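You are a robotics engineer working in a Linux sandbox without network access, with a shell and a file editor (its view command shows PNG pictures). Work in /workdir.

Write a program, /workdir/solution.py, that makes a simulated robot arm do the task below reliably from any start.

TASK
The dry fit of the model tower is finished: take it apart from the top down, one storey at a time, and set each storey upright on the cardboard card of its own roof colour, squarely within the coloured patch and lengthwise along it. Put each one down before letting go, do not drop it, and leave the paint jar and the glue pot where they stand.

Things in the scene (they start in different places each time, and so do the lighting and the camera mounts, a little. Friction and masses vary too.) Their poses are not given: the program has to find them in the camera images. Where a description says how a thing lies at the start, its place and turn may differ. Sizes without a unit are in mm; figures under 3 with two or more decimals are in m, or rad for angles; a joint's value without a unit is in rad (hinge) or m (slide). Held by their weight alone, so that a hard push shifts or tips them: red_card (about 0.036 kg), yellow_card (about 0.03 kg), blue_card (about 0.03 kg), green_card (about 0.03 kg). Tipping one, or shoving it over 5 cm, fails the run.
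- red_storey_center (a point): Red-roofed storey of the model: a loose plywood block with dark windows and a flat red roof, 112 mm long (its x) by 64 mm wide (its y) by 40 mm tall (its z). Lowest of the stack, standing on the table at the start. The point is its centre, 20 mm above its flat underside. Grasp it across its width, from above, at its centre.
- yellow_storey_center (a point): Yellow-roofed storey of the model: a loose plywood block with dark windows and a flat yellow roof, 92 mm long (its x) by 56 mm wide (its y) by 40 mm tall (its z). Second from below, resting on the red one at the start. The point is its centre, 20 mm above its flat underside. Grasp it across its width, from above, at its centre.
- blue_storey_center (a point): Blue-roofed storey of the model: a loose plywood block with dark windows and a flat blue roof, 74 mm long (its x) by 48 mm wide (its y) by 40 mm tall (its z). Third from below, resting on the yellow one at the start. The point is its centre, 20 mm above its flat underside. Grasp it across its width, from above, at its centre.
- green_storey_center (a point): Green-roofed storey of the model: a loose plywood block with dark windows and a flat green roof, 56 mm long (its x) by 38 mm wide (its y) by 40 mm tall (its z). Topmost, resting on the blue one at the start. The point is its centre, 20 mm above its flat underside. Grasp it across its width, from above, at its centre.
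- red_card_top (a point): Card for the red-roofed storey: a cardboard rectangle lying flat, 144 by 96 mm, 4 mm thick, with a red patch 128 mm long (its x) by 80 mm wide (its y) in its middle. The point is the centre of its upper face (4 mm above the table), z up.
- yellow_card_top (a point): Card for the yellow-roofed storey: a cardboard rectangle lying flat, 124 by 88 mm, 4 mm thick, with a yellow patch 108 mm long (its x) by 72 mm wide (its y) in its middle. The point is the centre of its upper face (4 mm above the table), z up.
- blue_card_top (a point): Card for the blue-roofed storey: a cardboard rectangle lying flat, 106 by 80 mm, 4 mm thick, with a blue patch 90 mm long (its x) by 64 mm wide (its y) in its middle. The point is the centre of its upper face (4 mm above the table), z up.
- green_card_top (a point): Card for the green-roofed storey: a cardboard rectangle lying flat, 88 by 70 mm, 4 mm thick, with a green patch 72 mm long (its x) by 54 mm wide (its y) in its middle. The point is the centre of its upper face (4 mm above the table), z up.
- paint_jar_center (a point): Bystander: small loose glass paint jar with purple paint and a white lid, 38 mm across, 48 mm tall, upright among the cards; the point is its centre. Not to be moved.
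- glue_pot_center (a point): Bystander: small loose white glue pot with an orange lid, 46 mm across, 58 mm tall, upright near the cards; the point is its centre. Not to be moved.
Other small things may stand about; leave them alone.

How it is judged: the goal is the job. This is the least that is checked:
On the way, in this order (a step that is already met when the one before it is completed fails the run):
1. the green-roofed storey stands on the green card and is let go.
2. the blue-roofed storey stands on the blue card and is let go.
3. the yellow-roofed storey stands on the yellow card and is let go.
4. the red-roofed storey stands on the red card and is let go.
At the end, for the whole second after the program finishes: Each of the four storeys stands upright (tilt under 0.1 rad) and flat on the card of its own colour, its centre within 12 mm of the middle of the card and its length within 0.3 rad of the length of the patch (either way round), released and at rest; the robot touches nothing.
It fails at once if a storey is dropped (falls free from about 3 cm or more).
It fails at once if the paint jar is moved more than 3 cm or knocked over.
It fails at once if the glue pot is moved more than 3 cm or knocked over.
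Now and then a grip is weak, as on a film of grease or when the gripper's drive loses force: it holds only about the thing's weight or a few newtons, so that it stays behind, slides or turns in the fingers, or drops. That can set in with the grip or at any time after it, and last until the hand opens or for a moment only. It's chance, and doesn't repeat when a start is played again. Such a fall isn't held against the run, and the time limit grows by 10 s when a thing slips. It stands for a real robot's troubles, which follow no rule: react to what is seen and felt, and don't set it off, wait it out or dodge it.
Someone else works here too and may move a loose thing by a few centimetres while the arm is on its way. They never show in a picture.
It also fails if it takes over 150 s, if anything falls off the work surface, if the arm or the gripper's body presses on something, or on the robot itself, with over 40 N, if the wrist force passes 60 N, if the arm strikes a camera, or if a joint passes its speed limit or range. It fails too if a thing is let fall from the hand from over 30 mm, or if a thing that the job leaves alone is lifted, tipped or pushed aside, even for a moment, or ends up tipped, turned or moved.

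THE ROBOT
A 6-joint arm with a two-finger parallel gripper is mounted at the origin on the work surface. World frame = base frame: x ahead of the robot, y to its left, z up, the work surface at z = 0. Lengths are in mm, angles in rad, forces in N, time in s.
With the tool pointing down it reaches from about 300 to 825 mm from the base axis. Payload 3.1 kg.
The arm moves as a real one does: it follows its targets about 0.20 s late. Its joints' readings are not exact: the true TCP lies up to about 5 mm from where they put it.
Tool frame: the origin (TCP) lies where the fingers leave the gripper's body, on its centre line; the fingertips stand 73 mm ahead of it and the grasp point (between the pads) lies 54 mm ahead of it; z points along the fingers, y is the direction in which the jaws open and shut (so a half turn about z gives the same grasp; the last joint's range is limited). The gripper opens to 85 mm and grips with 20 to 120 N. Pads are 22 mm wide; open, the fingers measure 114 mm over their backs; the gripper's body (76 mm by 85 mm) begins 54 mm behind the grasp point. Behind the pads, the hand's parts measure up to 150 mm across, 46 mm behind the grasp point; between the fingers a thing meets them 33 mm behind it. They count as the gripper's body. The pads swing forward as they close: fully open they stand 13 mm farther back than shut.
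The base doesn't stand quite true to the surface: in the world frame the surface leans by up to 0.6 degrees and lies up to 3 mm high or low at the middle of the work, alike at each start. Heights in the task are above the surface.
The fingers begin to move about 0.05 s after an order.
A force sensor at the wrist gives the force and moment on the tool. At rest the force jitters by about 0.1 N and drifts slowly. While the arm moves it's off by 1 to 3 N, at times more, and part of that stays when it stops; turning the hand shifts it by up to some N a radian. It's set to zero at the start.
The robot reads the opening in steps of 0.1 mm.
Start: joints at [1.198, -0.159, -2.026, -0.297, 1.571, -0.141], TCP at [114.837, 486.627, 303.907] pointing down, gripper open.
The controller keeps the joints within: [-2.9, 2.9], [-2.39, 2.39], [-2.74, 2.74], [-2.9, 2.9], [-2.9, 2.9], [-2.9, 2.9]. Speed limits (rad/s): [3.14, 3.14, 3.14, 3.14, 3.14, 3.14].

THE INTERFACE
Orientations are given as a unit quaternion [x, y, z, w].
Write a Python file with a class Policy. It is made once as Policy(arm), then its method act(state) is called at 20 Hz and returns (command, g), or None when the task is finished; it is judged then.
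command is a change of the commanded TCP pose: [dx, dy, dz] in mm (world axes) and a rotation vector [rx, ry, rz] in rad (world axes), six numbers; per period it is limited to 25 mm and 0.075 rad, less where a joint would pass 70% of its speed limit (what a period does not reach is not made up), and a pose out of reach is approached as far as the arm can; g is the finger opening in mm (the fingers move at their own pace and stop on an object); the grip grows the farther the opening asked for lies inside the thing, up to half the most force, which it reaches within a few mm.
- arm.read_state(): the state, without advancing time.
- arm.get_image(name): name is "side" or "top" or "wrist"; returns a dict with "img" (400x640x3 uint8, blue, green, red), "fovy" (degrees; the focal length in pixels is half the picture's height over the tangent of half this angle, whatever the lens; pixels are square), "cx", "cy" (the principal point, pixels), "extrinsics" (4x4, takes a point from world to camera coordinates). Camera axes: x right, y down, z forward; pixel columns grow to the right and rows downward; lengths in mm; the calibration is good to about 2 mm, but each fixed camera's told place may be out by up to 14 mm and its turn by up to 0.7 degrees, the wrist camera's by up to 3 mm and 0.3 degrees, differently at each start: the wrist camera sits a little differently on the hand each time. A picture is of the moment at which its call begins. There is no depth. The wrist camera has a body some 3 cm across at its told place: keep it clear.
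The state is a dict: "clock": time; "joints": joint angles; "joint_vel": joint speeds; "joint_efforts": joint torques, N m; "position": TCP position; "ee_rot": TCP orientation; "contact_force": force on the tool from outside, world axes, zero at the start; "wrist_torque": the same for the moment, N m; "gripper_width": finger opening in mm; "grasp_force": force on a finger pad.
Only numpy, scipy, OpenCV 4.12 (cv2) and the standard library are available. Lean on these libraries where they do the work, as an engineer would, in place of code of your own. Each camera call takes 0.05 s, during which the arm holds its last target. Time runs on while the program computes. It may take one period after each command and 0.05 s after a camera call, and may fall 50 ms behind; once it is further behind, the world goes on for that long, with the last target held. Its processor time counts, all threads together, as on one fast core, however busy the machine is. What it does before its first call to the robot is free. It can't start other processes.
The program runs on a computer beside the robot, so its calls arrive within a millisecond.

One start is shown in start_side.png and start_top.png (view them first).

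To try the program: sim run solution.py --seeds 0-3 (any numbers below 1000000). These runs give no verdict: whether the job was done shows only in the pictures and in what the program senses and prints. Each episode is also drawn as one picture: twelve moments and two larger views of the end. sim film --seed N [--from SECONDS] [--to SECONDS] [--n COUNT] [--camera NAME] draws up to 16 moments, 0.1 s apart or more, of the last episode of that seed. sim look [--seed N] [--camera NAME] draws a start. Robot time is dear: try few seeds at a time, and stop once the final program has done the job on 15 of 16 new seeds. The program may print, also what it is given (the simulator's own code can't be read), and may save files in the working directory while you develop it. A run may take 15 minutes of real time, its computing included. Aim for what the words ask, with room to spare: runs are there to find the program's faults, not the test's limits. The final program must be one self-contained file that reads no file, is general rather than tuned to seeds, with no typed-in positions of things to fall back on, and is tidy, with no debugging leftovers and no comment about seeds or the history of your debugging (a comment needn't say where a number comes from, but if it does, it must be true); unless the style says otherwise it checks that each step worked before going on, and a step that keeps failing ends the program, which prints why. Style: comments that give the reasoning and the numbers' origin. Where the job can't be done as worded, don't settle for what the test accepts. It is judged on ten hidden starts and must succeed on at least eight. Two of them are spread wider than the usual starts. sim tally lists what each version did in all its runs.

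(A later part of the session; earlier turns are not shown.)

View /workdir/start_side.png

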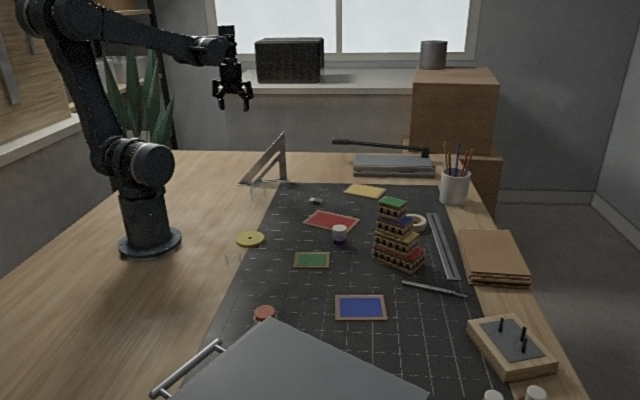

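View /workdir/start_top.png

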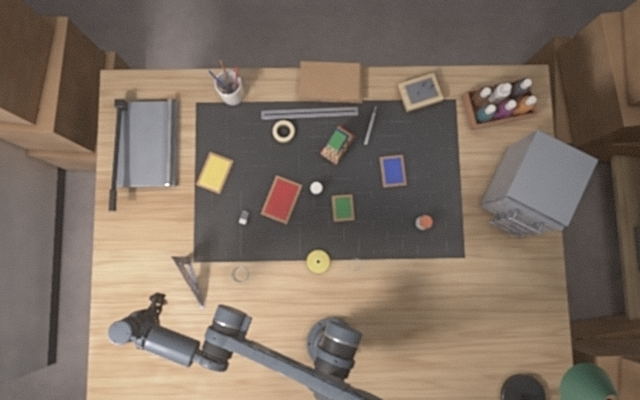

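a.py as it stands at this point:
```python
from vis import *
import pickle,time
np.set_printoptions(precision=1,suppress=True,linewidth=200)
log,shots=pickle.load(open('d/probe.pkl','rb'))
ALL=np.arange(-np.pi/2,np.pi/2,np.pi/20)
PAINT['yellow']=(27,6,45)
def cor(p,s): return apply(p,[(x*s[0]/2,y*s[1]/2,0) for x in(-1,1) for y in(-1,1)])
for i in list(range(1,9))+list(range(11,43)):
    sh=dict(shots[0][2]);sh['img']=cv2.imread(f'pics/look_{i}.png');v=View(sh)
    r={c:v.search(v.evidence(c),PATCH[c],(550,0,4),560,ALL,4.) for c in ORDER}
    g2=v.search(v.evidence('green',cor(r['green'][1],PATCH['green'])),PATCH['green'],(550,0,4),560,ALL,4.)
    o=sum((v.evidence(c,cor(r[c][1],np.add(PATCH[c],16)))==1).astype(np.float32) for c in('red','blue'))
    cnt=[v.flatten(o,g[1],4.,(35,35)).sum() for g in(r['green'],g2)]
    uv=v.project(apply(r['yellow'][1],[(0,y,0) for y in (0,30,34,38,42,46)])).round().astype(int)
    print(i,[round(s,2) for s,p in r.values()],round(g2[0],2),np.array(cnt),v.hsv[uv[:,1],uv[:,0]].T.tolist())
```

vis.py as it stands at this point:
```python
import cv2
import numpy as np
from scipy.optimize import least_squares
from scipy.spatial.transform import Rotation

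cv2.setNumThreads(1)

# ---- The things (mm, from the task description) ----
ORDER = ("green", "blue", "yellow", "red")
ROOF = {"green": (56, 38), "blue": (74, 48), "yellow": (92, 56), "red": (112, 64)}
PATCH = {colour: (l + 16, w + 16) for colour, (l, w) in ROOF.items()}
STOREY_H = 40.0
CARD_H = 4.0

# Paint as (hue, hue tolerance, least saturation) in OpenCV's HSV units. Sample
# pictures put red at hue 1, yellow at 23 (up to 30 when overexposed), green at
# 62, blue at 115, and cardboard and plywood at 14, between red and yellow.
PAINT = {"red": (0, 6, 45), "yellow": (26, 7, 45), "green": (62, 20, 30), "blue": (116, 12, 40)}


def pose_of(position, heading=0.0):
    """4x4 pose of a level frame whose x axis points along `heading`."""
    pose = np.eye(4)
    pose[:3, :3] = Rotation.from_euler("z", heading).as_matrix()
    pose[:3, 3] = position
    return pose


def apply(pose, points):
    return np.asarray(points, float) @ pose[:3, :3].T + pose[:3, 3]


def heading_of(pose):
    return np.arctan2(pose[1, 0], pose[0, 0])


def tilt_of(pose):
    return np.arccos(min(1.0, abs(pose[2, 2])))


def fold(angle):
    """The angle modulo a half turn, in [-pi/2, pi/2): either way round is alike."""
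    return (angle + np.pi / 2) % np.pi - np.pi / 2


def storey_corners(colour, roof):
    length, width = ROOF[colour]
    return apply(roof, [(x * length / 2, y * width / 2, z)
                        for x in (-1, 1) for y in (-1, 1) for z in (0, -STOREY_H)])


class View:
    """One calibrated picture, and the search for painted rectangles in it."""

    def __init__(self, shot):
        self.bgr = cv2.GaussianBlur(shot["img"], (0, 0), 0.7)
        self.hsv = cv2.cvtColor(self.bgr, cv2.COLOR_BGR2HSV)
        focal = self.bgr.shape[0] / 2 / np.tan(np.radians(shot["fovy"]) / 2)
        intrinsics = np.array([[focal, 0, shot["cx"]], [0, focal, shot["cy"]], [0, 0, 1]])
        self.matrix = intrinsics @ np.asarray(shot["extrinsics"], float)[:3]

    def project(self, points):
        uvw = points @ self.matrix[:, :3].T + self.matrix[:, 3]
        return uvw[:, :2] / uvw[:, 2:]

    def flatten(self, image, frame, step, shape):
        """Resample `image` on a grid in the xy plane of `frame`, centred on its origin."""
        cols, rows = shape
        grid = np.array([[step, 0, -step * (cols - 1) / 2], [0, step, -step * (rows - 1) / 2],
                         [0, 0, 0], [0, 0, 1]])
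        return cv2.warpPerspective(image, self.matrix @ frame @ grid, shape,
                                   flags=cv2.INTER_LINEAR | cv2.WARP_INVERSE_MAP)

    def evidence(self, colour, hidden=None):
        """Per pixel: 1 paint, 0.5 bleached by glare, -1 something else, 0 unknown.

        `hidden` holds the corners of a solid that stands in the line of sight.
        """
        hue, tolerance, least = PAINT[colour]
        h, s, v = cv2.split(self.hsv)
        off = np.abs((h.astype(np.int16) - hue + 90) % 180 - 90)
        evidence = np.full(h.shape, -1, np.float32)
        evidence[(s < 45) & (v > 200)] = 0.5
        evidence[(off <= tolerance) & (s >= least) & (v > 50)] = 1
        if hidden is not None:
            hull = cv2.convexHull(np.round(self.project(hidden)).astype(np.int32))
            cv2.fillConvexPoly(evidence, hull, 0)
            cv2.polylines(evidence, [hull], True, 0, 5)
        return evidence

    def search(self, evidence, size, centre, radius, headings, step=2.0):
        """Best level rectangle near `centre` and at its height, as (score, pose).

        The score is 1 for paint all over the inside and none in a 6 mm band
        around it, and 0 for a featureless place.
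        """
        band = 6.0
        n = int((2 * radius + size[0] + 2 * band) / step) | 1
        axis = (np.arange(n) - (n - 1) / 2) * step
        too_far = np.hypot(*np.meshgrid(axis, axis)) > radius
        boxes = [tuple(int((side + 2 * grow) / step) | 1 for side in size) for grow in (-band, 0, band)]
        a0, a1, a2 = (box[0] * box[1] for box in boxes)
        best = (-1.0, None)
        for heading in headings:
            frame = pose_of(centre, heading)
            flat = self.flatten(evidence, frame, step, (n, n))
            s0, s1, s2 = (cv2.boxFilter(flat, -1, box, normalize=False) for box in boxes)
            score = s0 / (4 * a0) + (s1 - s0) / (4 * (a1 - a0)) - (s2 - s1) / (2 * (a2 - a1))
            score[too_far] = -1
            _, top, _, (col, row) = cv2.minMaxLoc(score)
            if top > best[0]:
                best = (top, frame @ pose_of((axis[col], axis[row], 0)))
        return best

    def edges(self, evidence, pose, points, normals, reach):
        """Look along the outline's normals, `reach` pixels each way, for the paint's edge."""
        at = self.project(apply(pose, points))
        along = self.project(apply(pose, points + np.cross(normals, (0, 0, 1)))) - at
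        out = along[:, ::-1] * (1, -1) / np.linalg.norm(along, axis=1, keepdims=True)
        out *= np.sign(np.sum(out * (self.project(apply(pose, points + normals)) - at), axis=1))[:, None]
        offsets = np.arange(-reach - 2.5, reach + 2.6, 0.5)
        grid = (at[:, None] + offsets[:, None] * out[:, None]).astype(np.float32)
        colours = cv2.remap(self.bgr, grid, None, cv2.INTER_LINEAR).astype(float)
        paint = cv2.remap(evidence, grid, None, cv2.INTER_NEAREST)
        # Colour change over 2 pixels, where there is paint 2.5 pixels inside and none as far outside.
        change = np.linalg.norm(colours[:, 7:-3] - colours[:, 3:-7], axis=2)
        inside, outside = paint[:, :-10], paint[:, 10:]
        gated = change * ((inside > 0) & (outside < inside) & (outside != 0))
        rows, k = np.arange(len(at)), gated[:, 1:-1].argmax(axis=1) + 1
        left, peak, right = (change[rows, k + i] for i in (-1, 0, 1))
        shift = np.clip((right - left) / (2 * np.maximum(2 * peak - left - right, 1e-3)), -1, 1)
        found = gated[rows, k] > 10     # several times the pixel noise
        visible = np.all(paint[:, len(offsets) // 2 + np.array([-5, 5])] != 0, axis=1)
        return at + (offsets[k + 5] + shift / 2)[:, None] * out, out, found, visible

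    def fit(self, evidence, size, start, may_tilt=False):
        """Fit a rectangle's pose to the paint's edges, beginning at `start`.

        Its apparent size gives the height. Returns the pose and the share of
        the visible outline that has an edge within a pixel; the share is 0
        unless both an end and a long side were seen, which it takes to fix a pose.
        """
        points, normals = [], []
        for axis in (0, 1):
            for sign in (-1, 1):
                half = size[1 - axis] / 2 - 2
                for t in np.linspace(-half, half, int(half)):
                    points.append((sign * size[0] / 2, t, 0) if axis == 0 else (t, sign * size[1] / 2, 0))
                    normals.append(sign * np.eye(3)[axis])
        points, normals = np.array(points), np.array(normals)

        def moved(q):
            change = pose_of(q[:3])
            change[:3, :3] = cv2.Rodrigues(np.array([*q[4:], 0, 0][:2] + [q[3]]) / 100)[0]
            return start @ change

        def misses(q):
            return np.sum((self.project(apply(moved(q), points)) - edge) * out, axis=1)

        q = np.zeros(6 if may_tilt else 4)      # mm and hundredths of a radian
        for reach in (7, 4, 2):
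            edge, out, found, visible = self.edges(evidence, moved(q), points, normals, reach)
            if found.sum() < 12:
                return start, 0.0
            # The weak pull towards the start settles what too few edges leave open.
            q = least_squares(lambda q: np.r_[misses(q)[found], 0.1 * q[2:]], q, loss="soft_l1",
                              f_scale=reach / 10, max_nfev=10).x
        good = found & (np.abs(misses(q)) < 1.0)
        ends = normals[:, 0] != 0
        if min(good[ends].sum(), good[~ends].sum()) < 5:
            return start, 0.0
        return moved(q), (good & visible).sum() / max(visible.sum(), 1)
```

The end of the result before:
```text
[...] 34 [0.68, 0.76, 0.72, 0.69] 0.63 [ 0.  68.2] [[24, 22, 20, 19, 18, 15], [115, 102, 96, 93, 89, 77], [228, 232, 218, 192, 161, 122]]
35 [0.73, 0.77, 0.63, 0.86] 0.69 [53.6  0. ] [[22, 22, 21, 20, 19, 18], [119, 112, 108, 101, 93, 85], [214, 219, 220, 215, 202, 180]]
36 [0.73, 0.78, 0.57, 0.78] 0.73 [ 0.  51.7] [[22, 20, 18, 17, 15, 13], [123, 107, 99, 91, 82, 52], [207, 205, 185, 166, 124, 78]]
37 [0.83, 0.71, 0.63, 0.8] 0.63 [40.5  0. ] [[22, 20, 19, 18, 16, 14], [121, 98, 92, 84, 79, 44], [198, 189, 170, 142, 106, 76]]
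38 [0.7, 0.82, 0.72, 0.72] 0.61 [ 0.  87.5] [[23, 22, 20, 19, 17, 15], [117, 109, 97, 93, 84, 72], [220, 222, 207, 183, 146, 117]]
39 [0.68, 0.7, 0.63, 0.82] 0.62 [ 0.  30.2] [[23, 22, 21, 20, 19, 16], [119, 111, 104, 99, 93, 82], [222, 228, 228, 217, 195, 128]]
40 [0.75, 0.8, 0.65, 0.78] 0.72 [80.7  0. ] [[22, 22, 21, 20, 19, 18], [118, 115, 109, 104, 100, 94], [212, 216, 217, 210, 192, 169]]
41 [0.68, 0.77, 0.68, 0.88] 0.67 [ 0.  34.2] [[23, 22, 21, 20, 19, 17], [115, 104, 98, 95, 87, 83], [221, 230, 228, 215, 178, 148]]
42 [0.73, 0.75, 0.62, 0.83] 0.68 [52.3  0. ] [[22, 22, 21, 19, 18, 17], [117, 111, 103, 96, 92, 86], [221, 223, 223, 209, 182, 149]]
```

```bash
cd /workdir; sed -i 's/"yellow": (26, 7, 45)/"yellow": (26, 6, 45)/' vis.py
cat > ctl.py <<'E'


# ---- The hand (mm, s, N, rad) ----
PERIOD = 0.05
FULL_OPEN = 85.0
# The grasp point (54 ahead of the TCP) goes 4 above the storey's centre. That
# keeps the fingertips (at most 73 ahead) 5 or more clear of the roof below.
GRASP_DEPTH = 54 - (STOREY_H / 2 - 4)     # TCP to roof
HANG = GRASP_DEPTH + STOREY_H             # TCP to underside; the bare fingers are shorter
CLEARANCE = 75.0                          # over the glue pot (58), the tallest bystander
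REACH = (340.0, 790.0)                    # the stated 300..825, less a margin
DOWN = Rotation.from_euler("x", np.pi)
ALL_HEADINGS = np.arange(-np.pi / 2, np.pi / 2, np.pi / 24)


class Setback(Exception):
    """A step did not work; the storey's transfer can be begun again."""


class GiveUp(Exception):
    """The job cannot go on."""


def gap(a, b):
    """Horizontal distance between two poses."""
    return np.linalg.norm(a[:2, 3] - b[:2, 3])


def twist(a, b):
    """Angle between two poses' long axes."""
    return abs(fold(heading_of(a) - heading_of(b)))


def rectangle(size, pose):
    return apply(pose, [(x * size[0] / 2, y * size[1] / 2, 0) for x, y in ((1, 1), (-1, 1), (-1, -1), (1, -1))])


def hand_yaw(heading, position):
    """Of the two yaws along `heading`, the one with the camera away from the base.

    That keeps the last joint within about a quarter turn of its middle.
    """
    azimuth = np.arctan2(position[1], position[0])
    return azimuth + fold(heading - azimuth)


class Hand:
    """Motion and sensing. Methods that take time are generators of commands."""

    def __init__(self, arm):
        self.arm = arm
        self.state = None
        self.opening = FULL_OPEN
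        self.held_width = None            # set while a storey is in the fingers
        self.position, self.yaw, self.lean = np.zeros(3), 0.0, np.zeros(3)     # commanded pose

    def pose(self):
        pose = pose_of(self.state["position"])
        pose[:3, :3] = Rotation.from_quat(self.state["ee_rot"]).as_matrix()
        return pose

    def force(self):
        return np.array(self.state["contact_force"])

    def view(self, camera="wrist"):
        self.state = self.arm.read_state()
        return View(self.arm.get_image(camera))

    @staticmethod
    def rotation(yaw, lean):
        return Rotation.from_rotvec(lean) * Rotation.from_euler("z", yaw) * DOWN

    def adopt_reading(self):
        """Take the measured pose for the commanded one, which the arm does not report."""
        upright = Rotation.from_quat(self.state["ee_rot"]) * DOWN.inv()
        lean = Rotation.align_vectors([upright.apply((0, 0, 1))], [(0, 0, 1)])[0]
        yaw = (lean.inv() * upright).as_rotvec()[2]
        self.position, self.lean = np.array(self.state["position"], float), lean.as_rotvec()
        self.yaw += (yaw - self.yaw + np.pi) % (2 * np.pi) - np.pi

    def step(self, position, yaw, lean):
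        turn = self.rotation(yaw, lean) * self.rotation(self.yaw, self.lean).inv()
        command = np.r_[position - self.position, turn.as_rotvec()]
        self.position, self.yaw, self.lean = np.array(position, float), yaw, lean
        yield command, self.opening
        if self.held_width is not None and self.state["gripper_width"] < self.held_width - 5:
            self.held_width = None
            raise Setback("it slipped out of the fingers")

    def wait(self, seconds):
        for _ in range(round(seconds / PERIOD)):
            yield from self.step(self.position, self.yaw, self.lean)

    def settle(self, within=1.5):
        """Wait for the arm to catch up with the command."""
        for _ in range(30):
            if np.linalg.norm(self.state["position"] - self.position) < within \
                    and np.abs(self.state["joint_vel"]).max() < 0.04:
                return
            yield from self.wait(PERIOD)
        self.adopt_reading()

    def back_off(self):
        """Undo the part of the command that the lagging arm has not yet carried out."""
        target = self.state["position"] + (0, 0, 0.5)
        while np.linalg.norm(target - self.position) > 0.01:
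            offset = target - self.position
            yield from self.step(self.position + offset * min(1, 20 / np.linalg.norm(offset)), self.yaw, self.lean)

    def follow(self, path, yaw=None, lean=None, speed=330.0, limit=20.0):
        """Move along a polyline, starting and stopping smoothly; stop at a force of `limit`."""
        path = np.vstack([self.position, path])
        arc = np.r_[0, np.cumsum(np.linalg.norm(np.diff(path, axis=0), axis=1))]
        yaw0, lean0 = self.yaw, self.lean
        yaw, lean = yaw0 if yaw is None else yaw, lean0 if lean is None else np.array(lean, float)
        angle = abs(yaw - yaw0) + np.linalg.norm(lean - lean0)
        # A smoothstep peaks at 1.5 times its mean speed and at 6 L / T^2 of acceleration.
        # 1.1 rad/s of turning plus the base's swing stays below the controller's 2.2 rad/s.
        duration = max(1.5 * arc[-1] / speed, np.sqrt(6 * arc[-1] / 900), 1.5 * angle / 1.1, PERIOD)
        rest = self.force()
        for t in np.linspace(0, 1, int(np.ceil(duration / PERIOD)) + 1)[1:]:
            s = t * t * (3 - 2 * t)
            point = np.array([np.interp(s * arc[-1], arc, column) for column in path.T])
            yield from self.step(point, yaw0 + s * (yaw - yaw0), lean0 + s * (lean - lean0))
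            if np.linalg.norm(self.force() - rest) > limit:
                yield from self.back_off()
                raise Setback("the hand met something")

    def to_height(self, z, **how):
        yield from self.follow([np.r_[self.position[:2], z]], **how)

    def touch_down(self, lowest, speed=12.0):
        """Sink until something pushes back. True if that came before height `lowest`.

        At 12 mm/s the arm's 0.2 s lag is 2.4 mm; 4 N is above the sensor's
        error in motion (1 to 3 N).
        """
        rest = self.force()[2]
        while self.position[2] > lowest:
            yield from self.step(self.position - (0, 0, speed * PERIOD), self.yaw, self.lean)
            if self.force()[2] - rest > 4:
                yield from self.back_off()
                return True
        return False

    def set_fingers(self, opening):
        """Order an opening and wait until the fingers have stopped."""
        self.opening = min(opening, FULL_OPEN)
        yield from self.wait(0.15)
        for _ in range(30):
            before = self.state["gripper_width"]
            yield from self.wait(0.1)
            if abs(self.state["gripper_width"] - before) < 0.3:
                return


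class Policy:
    def __init__(self, arm):
        self.hand = Hand(arm)
        self.cards = {}           # colour -> pose of the patch
        self.roofs = {}           # colour -> pose of the roof, as last seen or expected
        self.tower = None         # (x, y) of the stack
        self.tower_top = 4 * STOREY_H
        self.clutter = None       # map of what should not be carried over
        self.job = self.run()

    def act(self, state):
        self.hand.state = state
        return next(self.job, None)

    def say(self, text):
        print(f"[{self.hand.state['clock']:5.1f} s] {text}")

    # ---- The job ----

    def run(self):
        try:
            self.hand.adopt_reading()
            self.survey()
            for index, colour in enumerate(ORDER):
                if index:
                    self.roofs[colour] = pose_of((*self.tower, self.tower_top), self.tower_heading)
                yield from self.transfer(colour)
            self.say("all four storeys stand on their cards")
        except GiveUp as reason:
            self.say(f"stopping: {reason}")
        yield from self.hand.settle()

    def transfer(self, colour):
        """Bring one storey onto its card, until a look confirms it."""
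        for attempt in range(6):
            try:
                yield from self.locate_storey(colour)
                if (yield from self.is_placed(colour)):
                    return
                yield from self.pick(colour)
                yield from self.place(colour)
            except Setback as reason:
                self.say(f"{colour} storey: {reason}")
                yield from self.recover(colour)
        raise GiveUp(f"the {colour} storey is not on its card after repeated tries")

    # ---- Seeing ----

    def survey(self):
        """Rough places (good to some 3 cm) of the cards and the tower, from the top camera."""
        view = self.hand.view("top")
        for colour in ORDER:
            self.cards[colour] = self.spot(view, colour, PATCH[colour], CARD_H)
        # From this far the green roof and the green patch look alike. The roof is
        # the one with the red and blue ledges of the lower storeys around it.
        greens = [self.cards["green"]]
        greens.append(self.spot(view, "green", PATCH["green"], CARD_H, rectangle(PATCH["green"], greens[0])))
        ledges = sum(np.float32(view.evidence(c, rectangle(np.add(PATCH[c], 16), self.cards[c])) == 1)
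                     for c in ("red", "blue"))
        self.cards["green"] = min(greens, key=lambda pose: view.flatten(ledges, pose, 4, (35, 35)).sum())
        roof = self.spot(view, "green", ROOF["green"], self.tower_top, rectangle(PATCH["green"], self.cards["green"]))
        self.roofs["green"], self.tower = roof, roof[:2, 3]
        self.middle = np.mean([card[:2, 3] for card in self.cards.values()] + [self.tower], axis=0)

        # Whatever is clearly brighter than the dark mat, other than a card, is clutter.
        value = view.hsv[..., 2].copy()
        mat = np.median(view.flatten(value, pose_of((*self.middle, 0)), 5, (60, 100)))
        for colour, card in self.cards.items():
            cv2.fillConvexPoly(value, np.int32(view.project(rectangle(np.add(PATCH[colour], 36), card))), 0)
        bright = np.uint8(view.flatten(value, pose_of((0, 0, 20)), 5, (361, 361)) > 1.6 * mat)
        self.clutter = cv2.morphologyEx(bright, cv2.MORPH_OPEN, np.ones((3, 3)))

    def spot(self, view, colour, size, z, hidden=None):
        """The likeliest place of a painted rectangle anywhere in front of the robot."""
        score, pose = view.search(view.evidence(colour, hidden), size, (560, 0, z), 560, ALL_HEADINGS, step=4.0)
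        if score < 0.25:
            raise GiveUp(f"the top camera shows no {colour} rectangle of {size[0]} by {size[1]} mm")
        return pose

    def measure(self, view, colour, size, guess, radius, headings, hidden=None):
        """Pose of a level rectangle near `guess` in a wrist picture, or None."""
        evidence = view.evidence(colour, hidden)
        score, rough = view.search(evidence, size, guess[:3, 3], radius, heading_of(guess) + headings)
        pose, share = view.fit(evidence, size, rough)
        if share < 0.7 or abs(pose[2, 3] - guess[2, 3]) > 15:
            return None
        return pose

    def near_own_card(self, colour):
        roof = self.roofs[colour]
        return gap(roof, self.cards[colour]) < ROOF[colour][0] and roof[2, 3] < 1.5 * STOREY_H

    def viewpoints(self, target, overhead):
        """Hand poses (position, yaw) from which to look at a rectangle, best first."""
        centre, heading = target[:3, 3], heading_of(target)
        if overhead:
            yaw = hand_yaw(heading, centre)
            yield apply(pose_of(centre, yaw), (-35, 0, 140)), yaw
        # Seen across a corner, a roof is parted from a patch of its own colour below it:
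        # by its walls on the near sides and by parallax on the far ones. The thing then
        # lies to one side in the picture, clear of the fingers. These views also escape glare.
        slanted = []
        for turn in (-0.7, 0.7):
            yaw = hand_yaw(heading + np.pi / 2 + turn, centre)
            for side in (-1, 1):
                position = apply(pose_of(centre, yaw), (-50, 125 * side - 20, 150))
                if REACH[0] < np.hypot(*position[:2]) < REACH[1]:
                    slanted.append((position, yaw))
        yield from sorted(slanted, key=lambda p: np.linalg.norm(p[0][:2] - self.middle) + 60 * abs(p[1] - self.hand.yaw))

    def locate_storey(self, colour):
        guess = self.roofs[colour]
        for position, yaw in self.viewpoints(guess, overhead=not self.near_own_card(colour)):
            yield from self.travel(position, yaw)
            self.last_view = self.hand.view()
            roof = self.measure(self.last_view, colour, ROOF[colour], guess, 100, ALL_HEADINGS)
            if roof is not None:
                self.roofs[colour] = roof
                return
        raise GiveUp(f"cannot find the {colour} storey")

    def is_placed(self, colour):
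        if not self.near_own_card(colour):
            return False
        roof = self.roofs[colour]
        card = self.measure(self.last_view, colour, PATCH[colour], self.cards[colour], 50,
                            np.arange(-0.3, 0.31, 0.1), storey_corners(colour, roof))
        if card is not None:
            self.cards[colour] = card
        card = self.cards[colour]
        self.say(f"{colour} storey is {gap(roof, card):.1f} mm and {twist(roof, card):.3f} rad from true on its card")
        yield from ()
        return gap(roof, card) < 6 and twist(roof, card) < 0.1

    def in_hand(self, view, colour, expected):
        """The held roof's pose in the tool frame, or None if it is not about where expected."""
        tool = self.hand.pose()
        roof, share = view.fit(view.evidence(colour), ROOF[colour], tool @ expected)
        return np.linalg.inv(tool) @ roof if share > 0.2 else None

    # ---- Moving ----

    def floor(self, xy):
        """Lowest safe TCP height for travel at each of the points `xy`."""
        # 140: half diagonals of tower and load (54 each at most), plus 3 cm for a moved tower.
        near = np.interp(np.linalg.norm(xy - self.tower, axis=-1), (140, 220), (1, 0))
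        return HANG + CLEARANCE + near * max(0.0, self.tower_top + 20 - CLEARANCE)

    def route(self, start, goal):
        """An arc within reach that, with a load, avoids passing over other things."""
        s = np.linspace(0, 1, 40)[:, None]
        across = np.array([start[1] - goal[1], goal[0] - start[0]])
        arcs = [start + s * (goal - start) + bow * 4 * s * (1 - s) * across for bow in np.arange(-0.5, 0.51, 0.05)]
        room = cv2.distanceTransform(1 - self.clutter, cv2.DIST_L2, 3) * 5

        def cost(arc):
            radius = np.linalg.norm(arc, axis=1)
            weight = 1 + np.maximum(0, REACH[0] - radius) + np.maximum(0, radius - REACH[1])
            if self.hand.held_width is not None:
                col, row = np.clip(np.int32(arc / 5 + 180.5), 0, 360).T
                weight += np.interp(room[row, col], (20, 90), (6, 0))
            return np.linalg.norm(np.diff(arc, axis=0), axis=1) @ weight[1:]

        return min(arcs, key=cost)

    def travel(self, goal, yaw):
        """Go to `goal`, or to the safe height above it, without touching anything."""
        hand = self.hand
        if hand.position[2] < self.floor(hand.position[:2]) - 1:
            yield from hand.to_height(self.floor(hand.position[:2]))
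        xy = self.route(hand.position[:2], goal[:2])
        z = np.maximum(np.linspace(hand.position[2], goal[2], len(xy)), self.floor(xy))
        yield from hand.follow(np.c_[xy, z], yaw, (0, 0, 0), speed=330 if hand.held_width is None else 280)
        yield from hand.settle(3)

    def pick(self, colour):
        hand, width = self.hand, ROOF[colour][1]
        hand.opening = min(FULL_OPEN, width + 24)
        # Hover with the fingertips 2 cm over the roof and look again, until it stays put.
        for _ in range(4):
            roof = self.roofs[colour]
            yaw = hand_yaw(heading_of(roof), roof[:3, 3])
            hover = roof[:3, 3] + (0, 0, 90)
            if np.linalg.norm(hover[:2] - hand.position[:2]) > 70:
                yield from self.travel(hover, yaw)
            yield from hand.follow([hover], yaw, (0, 0, 0))
            yield from hand.settle()
            if self.near_own_card(colour):
                break
            seen = self.measure(hand.view(), colour, ROOF[colour], roof, 50, np.arange(-0.4, 0.41, 0.1))
            if seen is None:
                raise Setback("it is no longer where it was")
            self.roofs[colour] = seen
            if gap(seen, roof) < 4 and twist(seen, roof) < 0.06:
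                break
        roof = self.roofs[colour]
        if np.linalg.norm(roof[:2, 3] - self.tower) < 70 and roof[2, 3] > self.tower_top - 15:
            self.tower, self.tower_heading = roof[:2, 3], heading_of(roof)
        yaw = self.hand.yaw + fold(heading_of(roof) - self.hand.yaw)
        hand.opening = min(FULL_OPEN, width + 18)
        yield from hand.follow([roof[:3, 3] + (0, 0, 78), roof[:3, 3] + (0, 0, GRASP_DEPTH)], yaw, speed=80, limit=10)
        yield from hand.settle(1.0)
        yield from hand.set_fingers(width - 15)
        if abs(hand.state["gripper_width"] - width) > 3:
            raise Setback(f"the fingers stopped at {hand.state['gripper_width']:.1f} mm")
        hand.held_width = width
        self.tower_top = min(self.tower_top, STOREY_H * (3 - ORDER.index(colour)))
        tool = hand.pose()
        nominal = np.linalg.inv(tool) @ pose_of(np.r_[tool[:2, 3], roof[2, 3]], heading_of(tool))
        self.grip = self.in_hand(hand.view(), colour, nominal)
        if self.grip is None:
            self.grip = nominal
        self.grasp_z = hand.position[2]
        yield from hand.to_height(self.grasp_z + 20, speed=80)
        yield from hand.settle(3)
        if not self.still_gripped(hand.view(), colour):
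            raise Setback("it did not come up with the hand")

    def still_gripped(self, view, colour):
        grip = self.in_hand(view, colour, self.grip)
        return grip is not None and np.linalg.norm(grip[:3, 3] - self.grip[:3, 3]) < 4

    def over_card(self, colour):
        """TCP position and yaw at which the held storey stands true on its card."""
        card = self.cards[colour]
        yaw = hand_yaw(heading_of(card), card[:3, 3])
        tool = np.eye(4)
        tool[:3, :3] = Hand.rotation(yaw, (0, 0, 0)).as_matrix()
        yaw -= fold(heading_of(tool @ self.grip) - yaw)
        return card[:3, 3] + (0, 0, STOREY_H) - Hand.rotation(yaw, (0, 0, 0)).apply(self.grip[:3, 3]), yaw

    def see_card(self, colour, radius, headings):
        view = self.hand.view()
        self.secure = self.still_gripped(view, colour)
        load = storey_corners(colour, self.hand.pose() @ self.grip)
        card = self.measure(view, colour, PATCH[colour], self.cards[colour], radius, headings, load)
        if card is not None:
            self.cards[colour] = card
        return card is not None

    def place(self, colour):
        hand = self.hand
        for _ in range(4):
            # Stop short of the card, where the load does not hide it.
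            for offset in ((-65, 0, 0), (-65, 70, 50), (-65, -70, 50), (-100, 0, 130)):
                goal, yaw = self.over_card(colour)
                yield from self.travel(apply(pose_of(goal + (0, 0, CLEARANCE - CARD_H), yaw), offset), yaw)
                if self.see_card(colour, 90, ALL_HEADINGS):
                    break
            else:
                raise GiveUp(f"cannot find the {colour} card")
            goal, yaw = self.over_card(colour)
            yield from self.travel(goal, yaw)
            yield from hand.to_height(goal[2] + (12 if self.secure else 35), speed=150, limit=10)
            yield from hand.settle()
            # The far end of the patch still shows: enough to tell whether the card has moved.
            before = self.cards[colour]
            seen = self.see_card(colour, 12, np.array([-0.1, 0, 0.1]))
            if seen and gap(before, self.cards[colour]) < 8:
                break
        goal, yaw = self.over_card(colour)
        yield from hand.follow([np.r_[goal[:2], min(hand.position[2], goal[2] + (7 if self.secure else 35))]], yaw, speed=40, limit=10)
        yield from hand.settle()
        if not (yield from hand.touch_down(goal[2] - 15)):
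            raise Setback("it did not meet the card")
        self.say(f"touch at {hand.position[2] - goal[2]:.1f}")
        yield from self.let_go(colour)
        cv2.fillConvexPoly(self.clutter, np.int32(rectangle(ROOF[colour], self.roofs[colour])[:, :2] / 5 + 180.5), 1)

    def let_go(self, colour):
        hand = self.hand
        yield from hand.wait(0.15)
        self.roofs[colour] = hand.pose() @ self.grip
        hand.held_width = None
        yield from hand.set_fingers(ROOF[colour][1] + 16)
        yield from hand.to_height(hand.position[2] + 55, speed=200)

    def recover(self, colour):
        hand = self.hand
        if hand.held_width is not None:
            yield from hand.touch_down(self.grasp_z - 3)
            hand.held_width = None
        yield from hand.set_fingers(ROOF[colour][1] + 16)
        yield from hand.to_height(hand.position[2] + 55, speed=200)
E
cat > dbg.py <<'E'


# ---------------- development logging ----------------
import pickle, os, time
_P=Policy
_fit=View.fit; _search=View.search; _view=Hand.view
_D={'log':[],'n':0,'txt':[]}
def _f(s,evidence,size,start,*a,**k):
    p,sh=_fit(s,evidence,size,start,*a,**k)
    pickle.dump(('fit',s.n,size,start,p,sh),_D['f']);_D['f'].flush()
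    return p,sh
def _s(s,evidence,size,*a,**k):
    r=_search(s,evidence,size,*a,**k); pickle.dump(('search',s.n,size,r[1],r[0]),_D['f']); return r
View.fit=_f; View.search=_s
class _Arm:
    def __init__(s,a): s.a=a
    def read_state(s): s.st=s.a.read_state(); return s.st
    def get_image(s,n):
        im=s.a.get_image(n)
        if 'f' not in _D:
            name='d/r_%d_%d.pkl'%(time.time(),abs(im['extrinsics'][0][3]*100)); print(name); _D['f']=open(name,'wb')
        _D['n']+=1; pickle.dump(('img',_D['n'],n,s.st,im),_D['f']); return im
_vi=View.__init__
def _i(s,shot): _vi(s,shot); s.n=_D['n']
View.__init__=_i
class Policy(_P):
    def __init__(s,arm): super().__init__(_Arm(arm))
    def act(s,st):
        r=super().act(st)
        pickle.dump(('st',st,s.hand.position,s.hand.opening,s.hand.held_width),_D['f']);_D['f'].flush()
        return r
E
cat > show.py <<'E'
import sys,pickle,numpy as np,cv2
from vis import *
np.set_printoptions(precision=1,suppress=True,linewidth=200)
def load(f):
    o=[];f=open(f,'rb')
    while 1:
        try:o.append(pickle.load(f))
        except Exception:return o
if __name__=='__main__':
    L=load(sys.argv[1]);t0,t1=(float(sys.argv[2]),float(sys.argv[3])) if len(sys.argv)>2 else (0,999)
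    ims={}
    for r in L:
        if r[0]=='img' and t0<=r[3]['clock']<=t1:
            im=r[4]['img'].copy();cv2.putText(im,'%d %.1f'%(r[1],r[3]['clock']),(5,25),0,.9,(0,255,255),2);ims[r[1]]=(im,View(r[4]),r[3])
        if r[0]=='search' and r[1] in ims: sc=r[4]
        if r[0]=='fit' and r[1] in ims:
            im,v,st=ims[r[1]];l,w=r[2]
            cv2.polylines(im,[(v.project(apply(r[4],[(l/2,w/2,0),(-l/2,w/2,0),(-l/2,-w/2,0),(l/2,-w/2,0)]))*16).astype(np.int32)],True,(255,0,255),1,cv2.LINE_AA,4)
            print(r[1],'%.1f'%st['clock'],r[2],'sc %.2f'%sc if 'sc' in dir() and sc else '   -   ',r[4][:3,3],'h %.3f t %.2f share %.2f'%(fold(heading_of(r[4])),tilt_of(r[4]),r[5]),'rel',r[4][:3,3]-st['position']);sc=0
    c=[cv2.resize(i[0],(480,300),interpolation=cv2.INTER_AREA) for i in ims.values()][:28]
    while len(c)%4:c.append(c[0]*0)
    cv2.imwrite('m.png',np.vstack([np.hstack(c[k:k+4]) for k in range(0,len(c),4)]))
E
cat vis.py ctl.py dbg.py > dev.py; sim run dev.py --seeds 0
```

```text
seed 0: ran (76.38 s, 0.08 s of it while the program computed)
  peaks (forces smoothed over 0.04 s; joint_speed as a share of its limit): {'wrist_N': 11.75, 'joint_speed': 0.47}
  printed:
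    d/r_1799216570_4394.pkl
    [ 13.7 s] touch at 3.5
    [ 16.9 s] green storey is 3.4 mm and 0.005 rad from true on its card
    [ 28.7 s] touch at 0.3
    [ 31.8 s] blue storey is 1.1 mm and 0.004 rad from true on its card
    [ 56.8 s] touch at 0.9
    [ 59.9 s] yellow storey is 1.7 mm and 0.009 rad from true on its card
    [ 71.9 s] touch at 0.4
    [ 75.0 s] red storey is 5.3 mm and 0.000 rad from true on its card
    [ 75.0 s] all four storeys stand on their cards
seed 0 drawn, picture: /workdir/pics/film_2_0.png
1 run
```

```bash
cd /workdir; python3 show.py d/r_1799216570_4394.pkl
```

View /workdir/m.png

View /workdir/pics/film_2_0.png

```text
2 5.1 (56, 38) sc 0.91 [ 485.  -204.3  160.2] h -1.114 t 0.00 share 0.98 rel [   6.6  -32.5 -145. ]
3 6.2 (56, 38) sc 0.92 [ 484.6 -204.8  158.7] h -1.115 t 0.00 share 0.97 rel [ -0.6  -1.  -92.6]
4 7.8 (56, 38)    -    [ 483.3 -205.5  157.3] h -1.107 t 0.00 share 0.57 rel [ -1.6  -0.6 -40. ]
5 8.5 (56, 38)    -    [ 483.2 -205.2  175.5] h -1.104 t 0.00 share 0.60 rel [ -1.   -0.7 -38.8]
6 10.3 (56, 38)    -    [374.1  -7.7 116.8] h -0.131 t 0.00 share 0.62 rel [  0.   -1.3 -39.4]
6 10.3 (72, 54) sc 0.87 [428.5 -21.    0.7] h -0.060 t 0.00 share 1.00 rel [  54.5  -14.6 -155.6]
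7 12.6 (56, 38)    -    [430.2 -20.6  55.2] h -0.059 t 0.00 share 0.59 rel [  0.6  -0.9 -38.4]
7 12.6 (72, 54) sc 0.38 [428.1 -21.5   1. ] h -0.058 t 0.00 share 0.79 rel [ -1.5  -1.9 -92.6]
8 16.9 (56, 38) sc 0.88 [430.2 -19.   46.5] h -0.057 t 0.00 share 0.87 rel [ -53.2  -99.2 -148.5]
8 16.9 (72, 54) sc 0.38 [427.1 -20.4  -0.9] h -0.062 t 0.00 share 1.00 rel [ -56.2 -100.6 -195.8]
9 18.5 (74, 48) sc 0.95 [ 487.6 -210.3  117.8] h -1.121 t 0.00 share 0.78 rel [  19.5  -37.3 -141.9]
10 19.6 (74, 48) sc 0.94 [ 487.1 -210.5  117. ] h -1.131 t 0.00 share 0.97 rel [ -0.7  -1.2 -91.2]
11 21.3 (74, 48)    -    [ 485.4 -211.5  114.5] h -1.115 t 0.00 share 0.54 rel [ -2.1  -1.  -41.1]
12 22.0 (74, 48)    -    [ 484.1 -211.2  131.5] h -1.118 t 0.00 share 0.61 rel [ -2.3  -1.  -41.1]
13 25.5 (74, 48)    -    [519.2 362.7 114.6] h -0.395 t 0.00 share 0.53 rel [ -0.6  -2.5 -41.6]
13 25.5 (90, 64) sc 0.66 [561.4 334.3   2.5] h -0.259 t 0.00 share 1.00 rel [  41.5  -31.  -153.6]
14 27.4 (74, 48)    -    [560.5 334.5  54. ] h -0.262 t 0.00 share 0.57 rel [ -1.4  -2.8 -42.8]
14 27.4 (90, 64) sc 0.34 [561.3 333.9   3.4] h -0.258 t 0.00 share 0.73 rel [ -0.6  -3.4 -93.5]
15 31.8 (74, 48) sc 0.78 [563.8 334.6  47.1] h -0.268 t 0.00 share 0.96 rel [ -41.8  148.5 -147.3]
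15 31.8 (90, 64) sc 0.36 [562.7 334.7   5.5] h -0.264 t 0.00 share 1.00 rel [ -42.9  148.6 -188.9]
16 34.5 (92, 56) sc 0.91 [ 488.8 -216.9   78.4] h -1.140 t 0.00 share 1.00 rel [  17.5  -36.3 -141.4]
17 35.6 (92, 56) sc 0.94 [ 488.8 -217.4   78.2] h -1.138 t 0.00 share 1.00 rel [  0.2  -1.5 -90.4]
18 37.3 (92, 56)    -    [ 487.3 -218.2   76.2] h -1.129 t 0.00 share 0.62 rel [ -1.9  -0.8 -40.7]
19 38.0 (92, 56)    -    [ 485.7 -217.3   92.9] h -1.130 t 0.01 share 0.64 rel [ -2.1  -0.6 -40.7]
20 42.1 (92, 56)    -    [373.7 208.6 115.4] h -0.390 t 0.00 share 0.48 rel [ -1.   -1.7 -40.6]
20 42.1 (108, 72) sc 0.56 [417.6 179.4   4.1] h -0.398 t 0.00 share 1.00 rel [  42.9  -30.9 -151.9]
21 44.2 (92, 56)    -    [421. 181.  63.] h -0.400 t 0.00 share 0.47 rel [  1.5   0.2 -34.5]
21 44.2 (108, 72) sc 0.30 [417.7 179.3   4.4] h -0.398 t 0.00 share 0.58 rel [ -1.8  -1.5 -93.1]
22 45.9 (92, 56)    -    [358.  205.9 115.2] h -0.389 t 0.00 share 0.45 rel [ -1.1  -1.8 -40.7]
22 45.9 (108, 72) sc 0.66 [417.6 179.4   4. ] h -0.400 t 0.00 share 1.00 rel [  58.4  -28.3 -151.9]
23 48.0 (92, 56)    -    [420.9 181.1  62.9] h -0.403 t 0.00 share 0.48 rel [  1.5   0.2 -34.6]
23 48.0 (108, 72) sc 0.30 [417.7 179.3   4.3] h -0.399 t 0.00 share 0.60 rel [ -1.7  -1.6 -93.2]
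24 49.6 (92, 56)    -    [358.3 206.5 115.2] h -0.391 t 0.00 share 0.44 rel [ -1.   -1.8 -40.6]
24 49.6 (108, 72) sc 0.66 [417.6 179.5   4. ] h -0.400 t 0.00 share 1.00 rel [  58.2  -28.8 -151.8]
25 51.7 (92, 56)    -    [420.9 181.1  62.9] h -0.402 t 0.00 share 0.47 rel [  1.5   0.1 -34.6]
25 51.7 (108, 72) sc 0.30 [417.7 179.2   4.6] h -0.397 t 0.00 share 0.60 rel [ -1.7  -1.8 -93. ]
26 53.4 (92, 56)    -    [358.4 206.2 115.3] h -0.390 t 0.00 share 0.46 rel [ -1.1  -1.8 -40.6]
26 53.4 (108, 72) sc 0.65 [417.5 179.5   4.1] h -0.399 t 0.00 share 1.00 rel [  58.   -28.6 -151.9]
27 55.5 (92, 56)    -    [420.7 181.2  62.9] h -0.401 t 0.00 share 0.47 rel [  1.5   0.1 -34.7]
27 55.5 (108, 72) sc 0.31 [417.7 179.2   4.6] h -0.397 t 0.00 share 0.65 rel [ -1.5  -1.8 -93. ]
28 59.9 (92, 56) sc 0.64 [420.5 178.8  49.1] h -0.413 t 0.00 share 0.74 rel [ -19.   151.3 -145.1]
28 59.9 (108, 72) sc 0.38 [419.2 179.9   5.7] h -0.404 t 0.00 share 0.91 rel [ -20.3  152.3 -188.5]
29 62.4 (112, 64) sc 0.95 [ 491.1 -223.3   38.1] h -1.133 t 0.00 share 0.99 rel [  16.6  -40.  -142.3]
30 63.4 (112, 64) sc 0.96 [ 491.1 -223.8   37.8] h -1.131 t 0.00 share 0.96 rel [  0.1  -0.8 -91. ]
31 65.1 (112, 64)    -    [ 489.7 -224.5   36.3] h -1.124 t 0.00 share 0.55 rel [ -1.8  -0.7 -40.2]
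32 65.8 (112, 64)    -    [ 487.9 -223.7   53. ] h -1.123 t 0.01 share 0.54 rel [ -2.2  -0.6 -40.3]
33 68.7 (112, 64)    -    [596.8  28.1 114.2] h 0.120 t 0.00 share 0.42 rel [  0.1  -2.1 -40.9]
33 68.7 (128, 80) sc 0.53 [649.3  37.5   0.5] h 0.182 t 0.00 share 1.00 rel [  52.6    7.3 -154.7]
34 70.7 (112, 64)    -    [649.8  39.   56.5] h 0.181 t 0.00 share 0.49 rel [  0.4  -0.5 -37.4]
34 70.7 (128, 80) sc 0.31 [649.3  37.7   2.4] h 0.180 t 0.00 share 0.86 rel [ -0.1  -1.8 -91.4]
35 75.0 (112, 64) sc 0.79 [645.4  41.3  48.7] h 0.181 t 0.00 share 0.80 rel [ 109.9   -4.7 -145.1]
35 75.0 (128, 80) sc 0.29 [649.4  37.8   2.5] h 0.181 t 0.00 share 0.96 rel [ 113.8   -8.2 -191.2]
```

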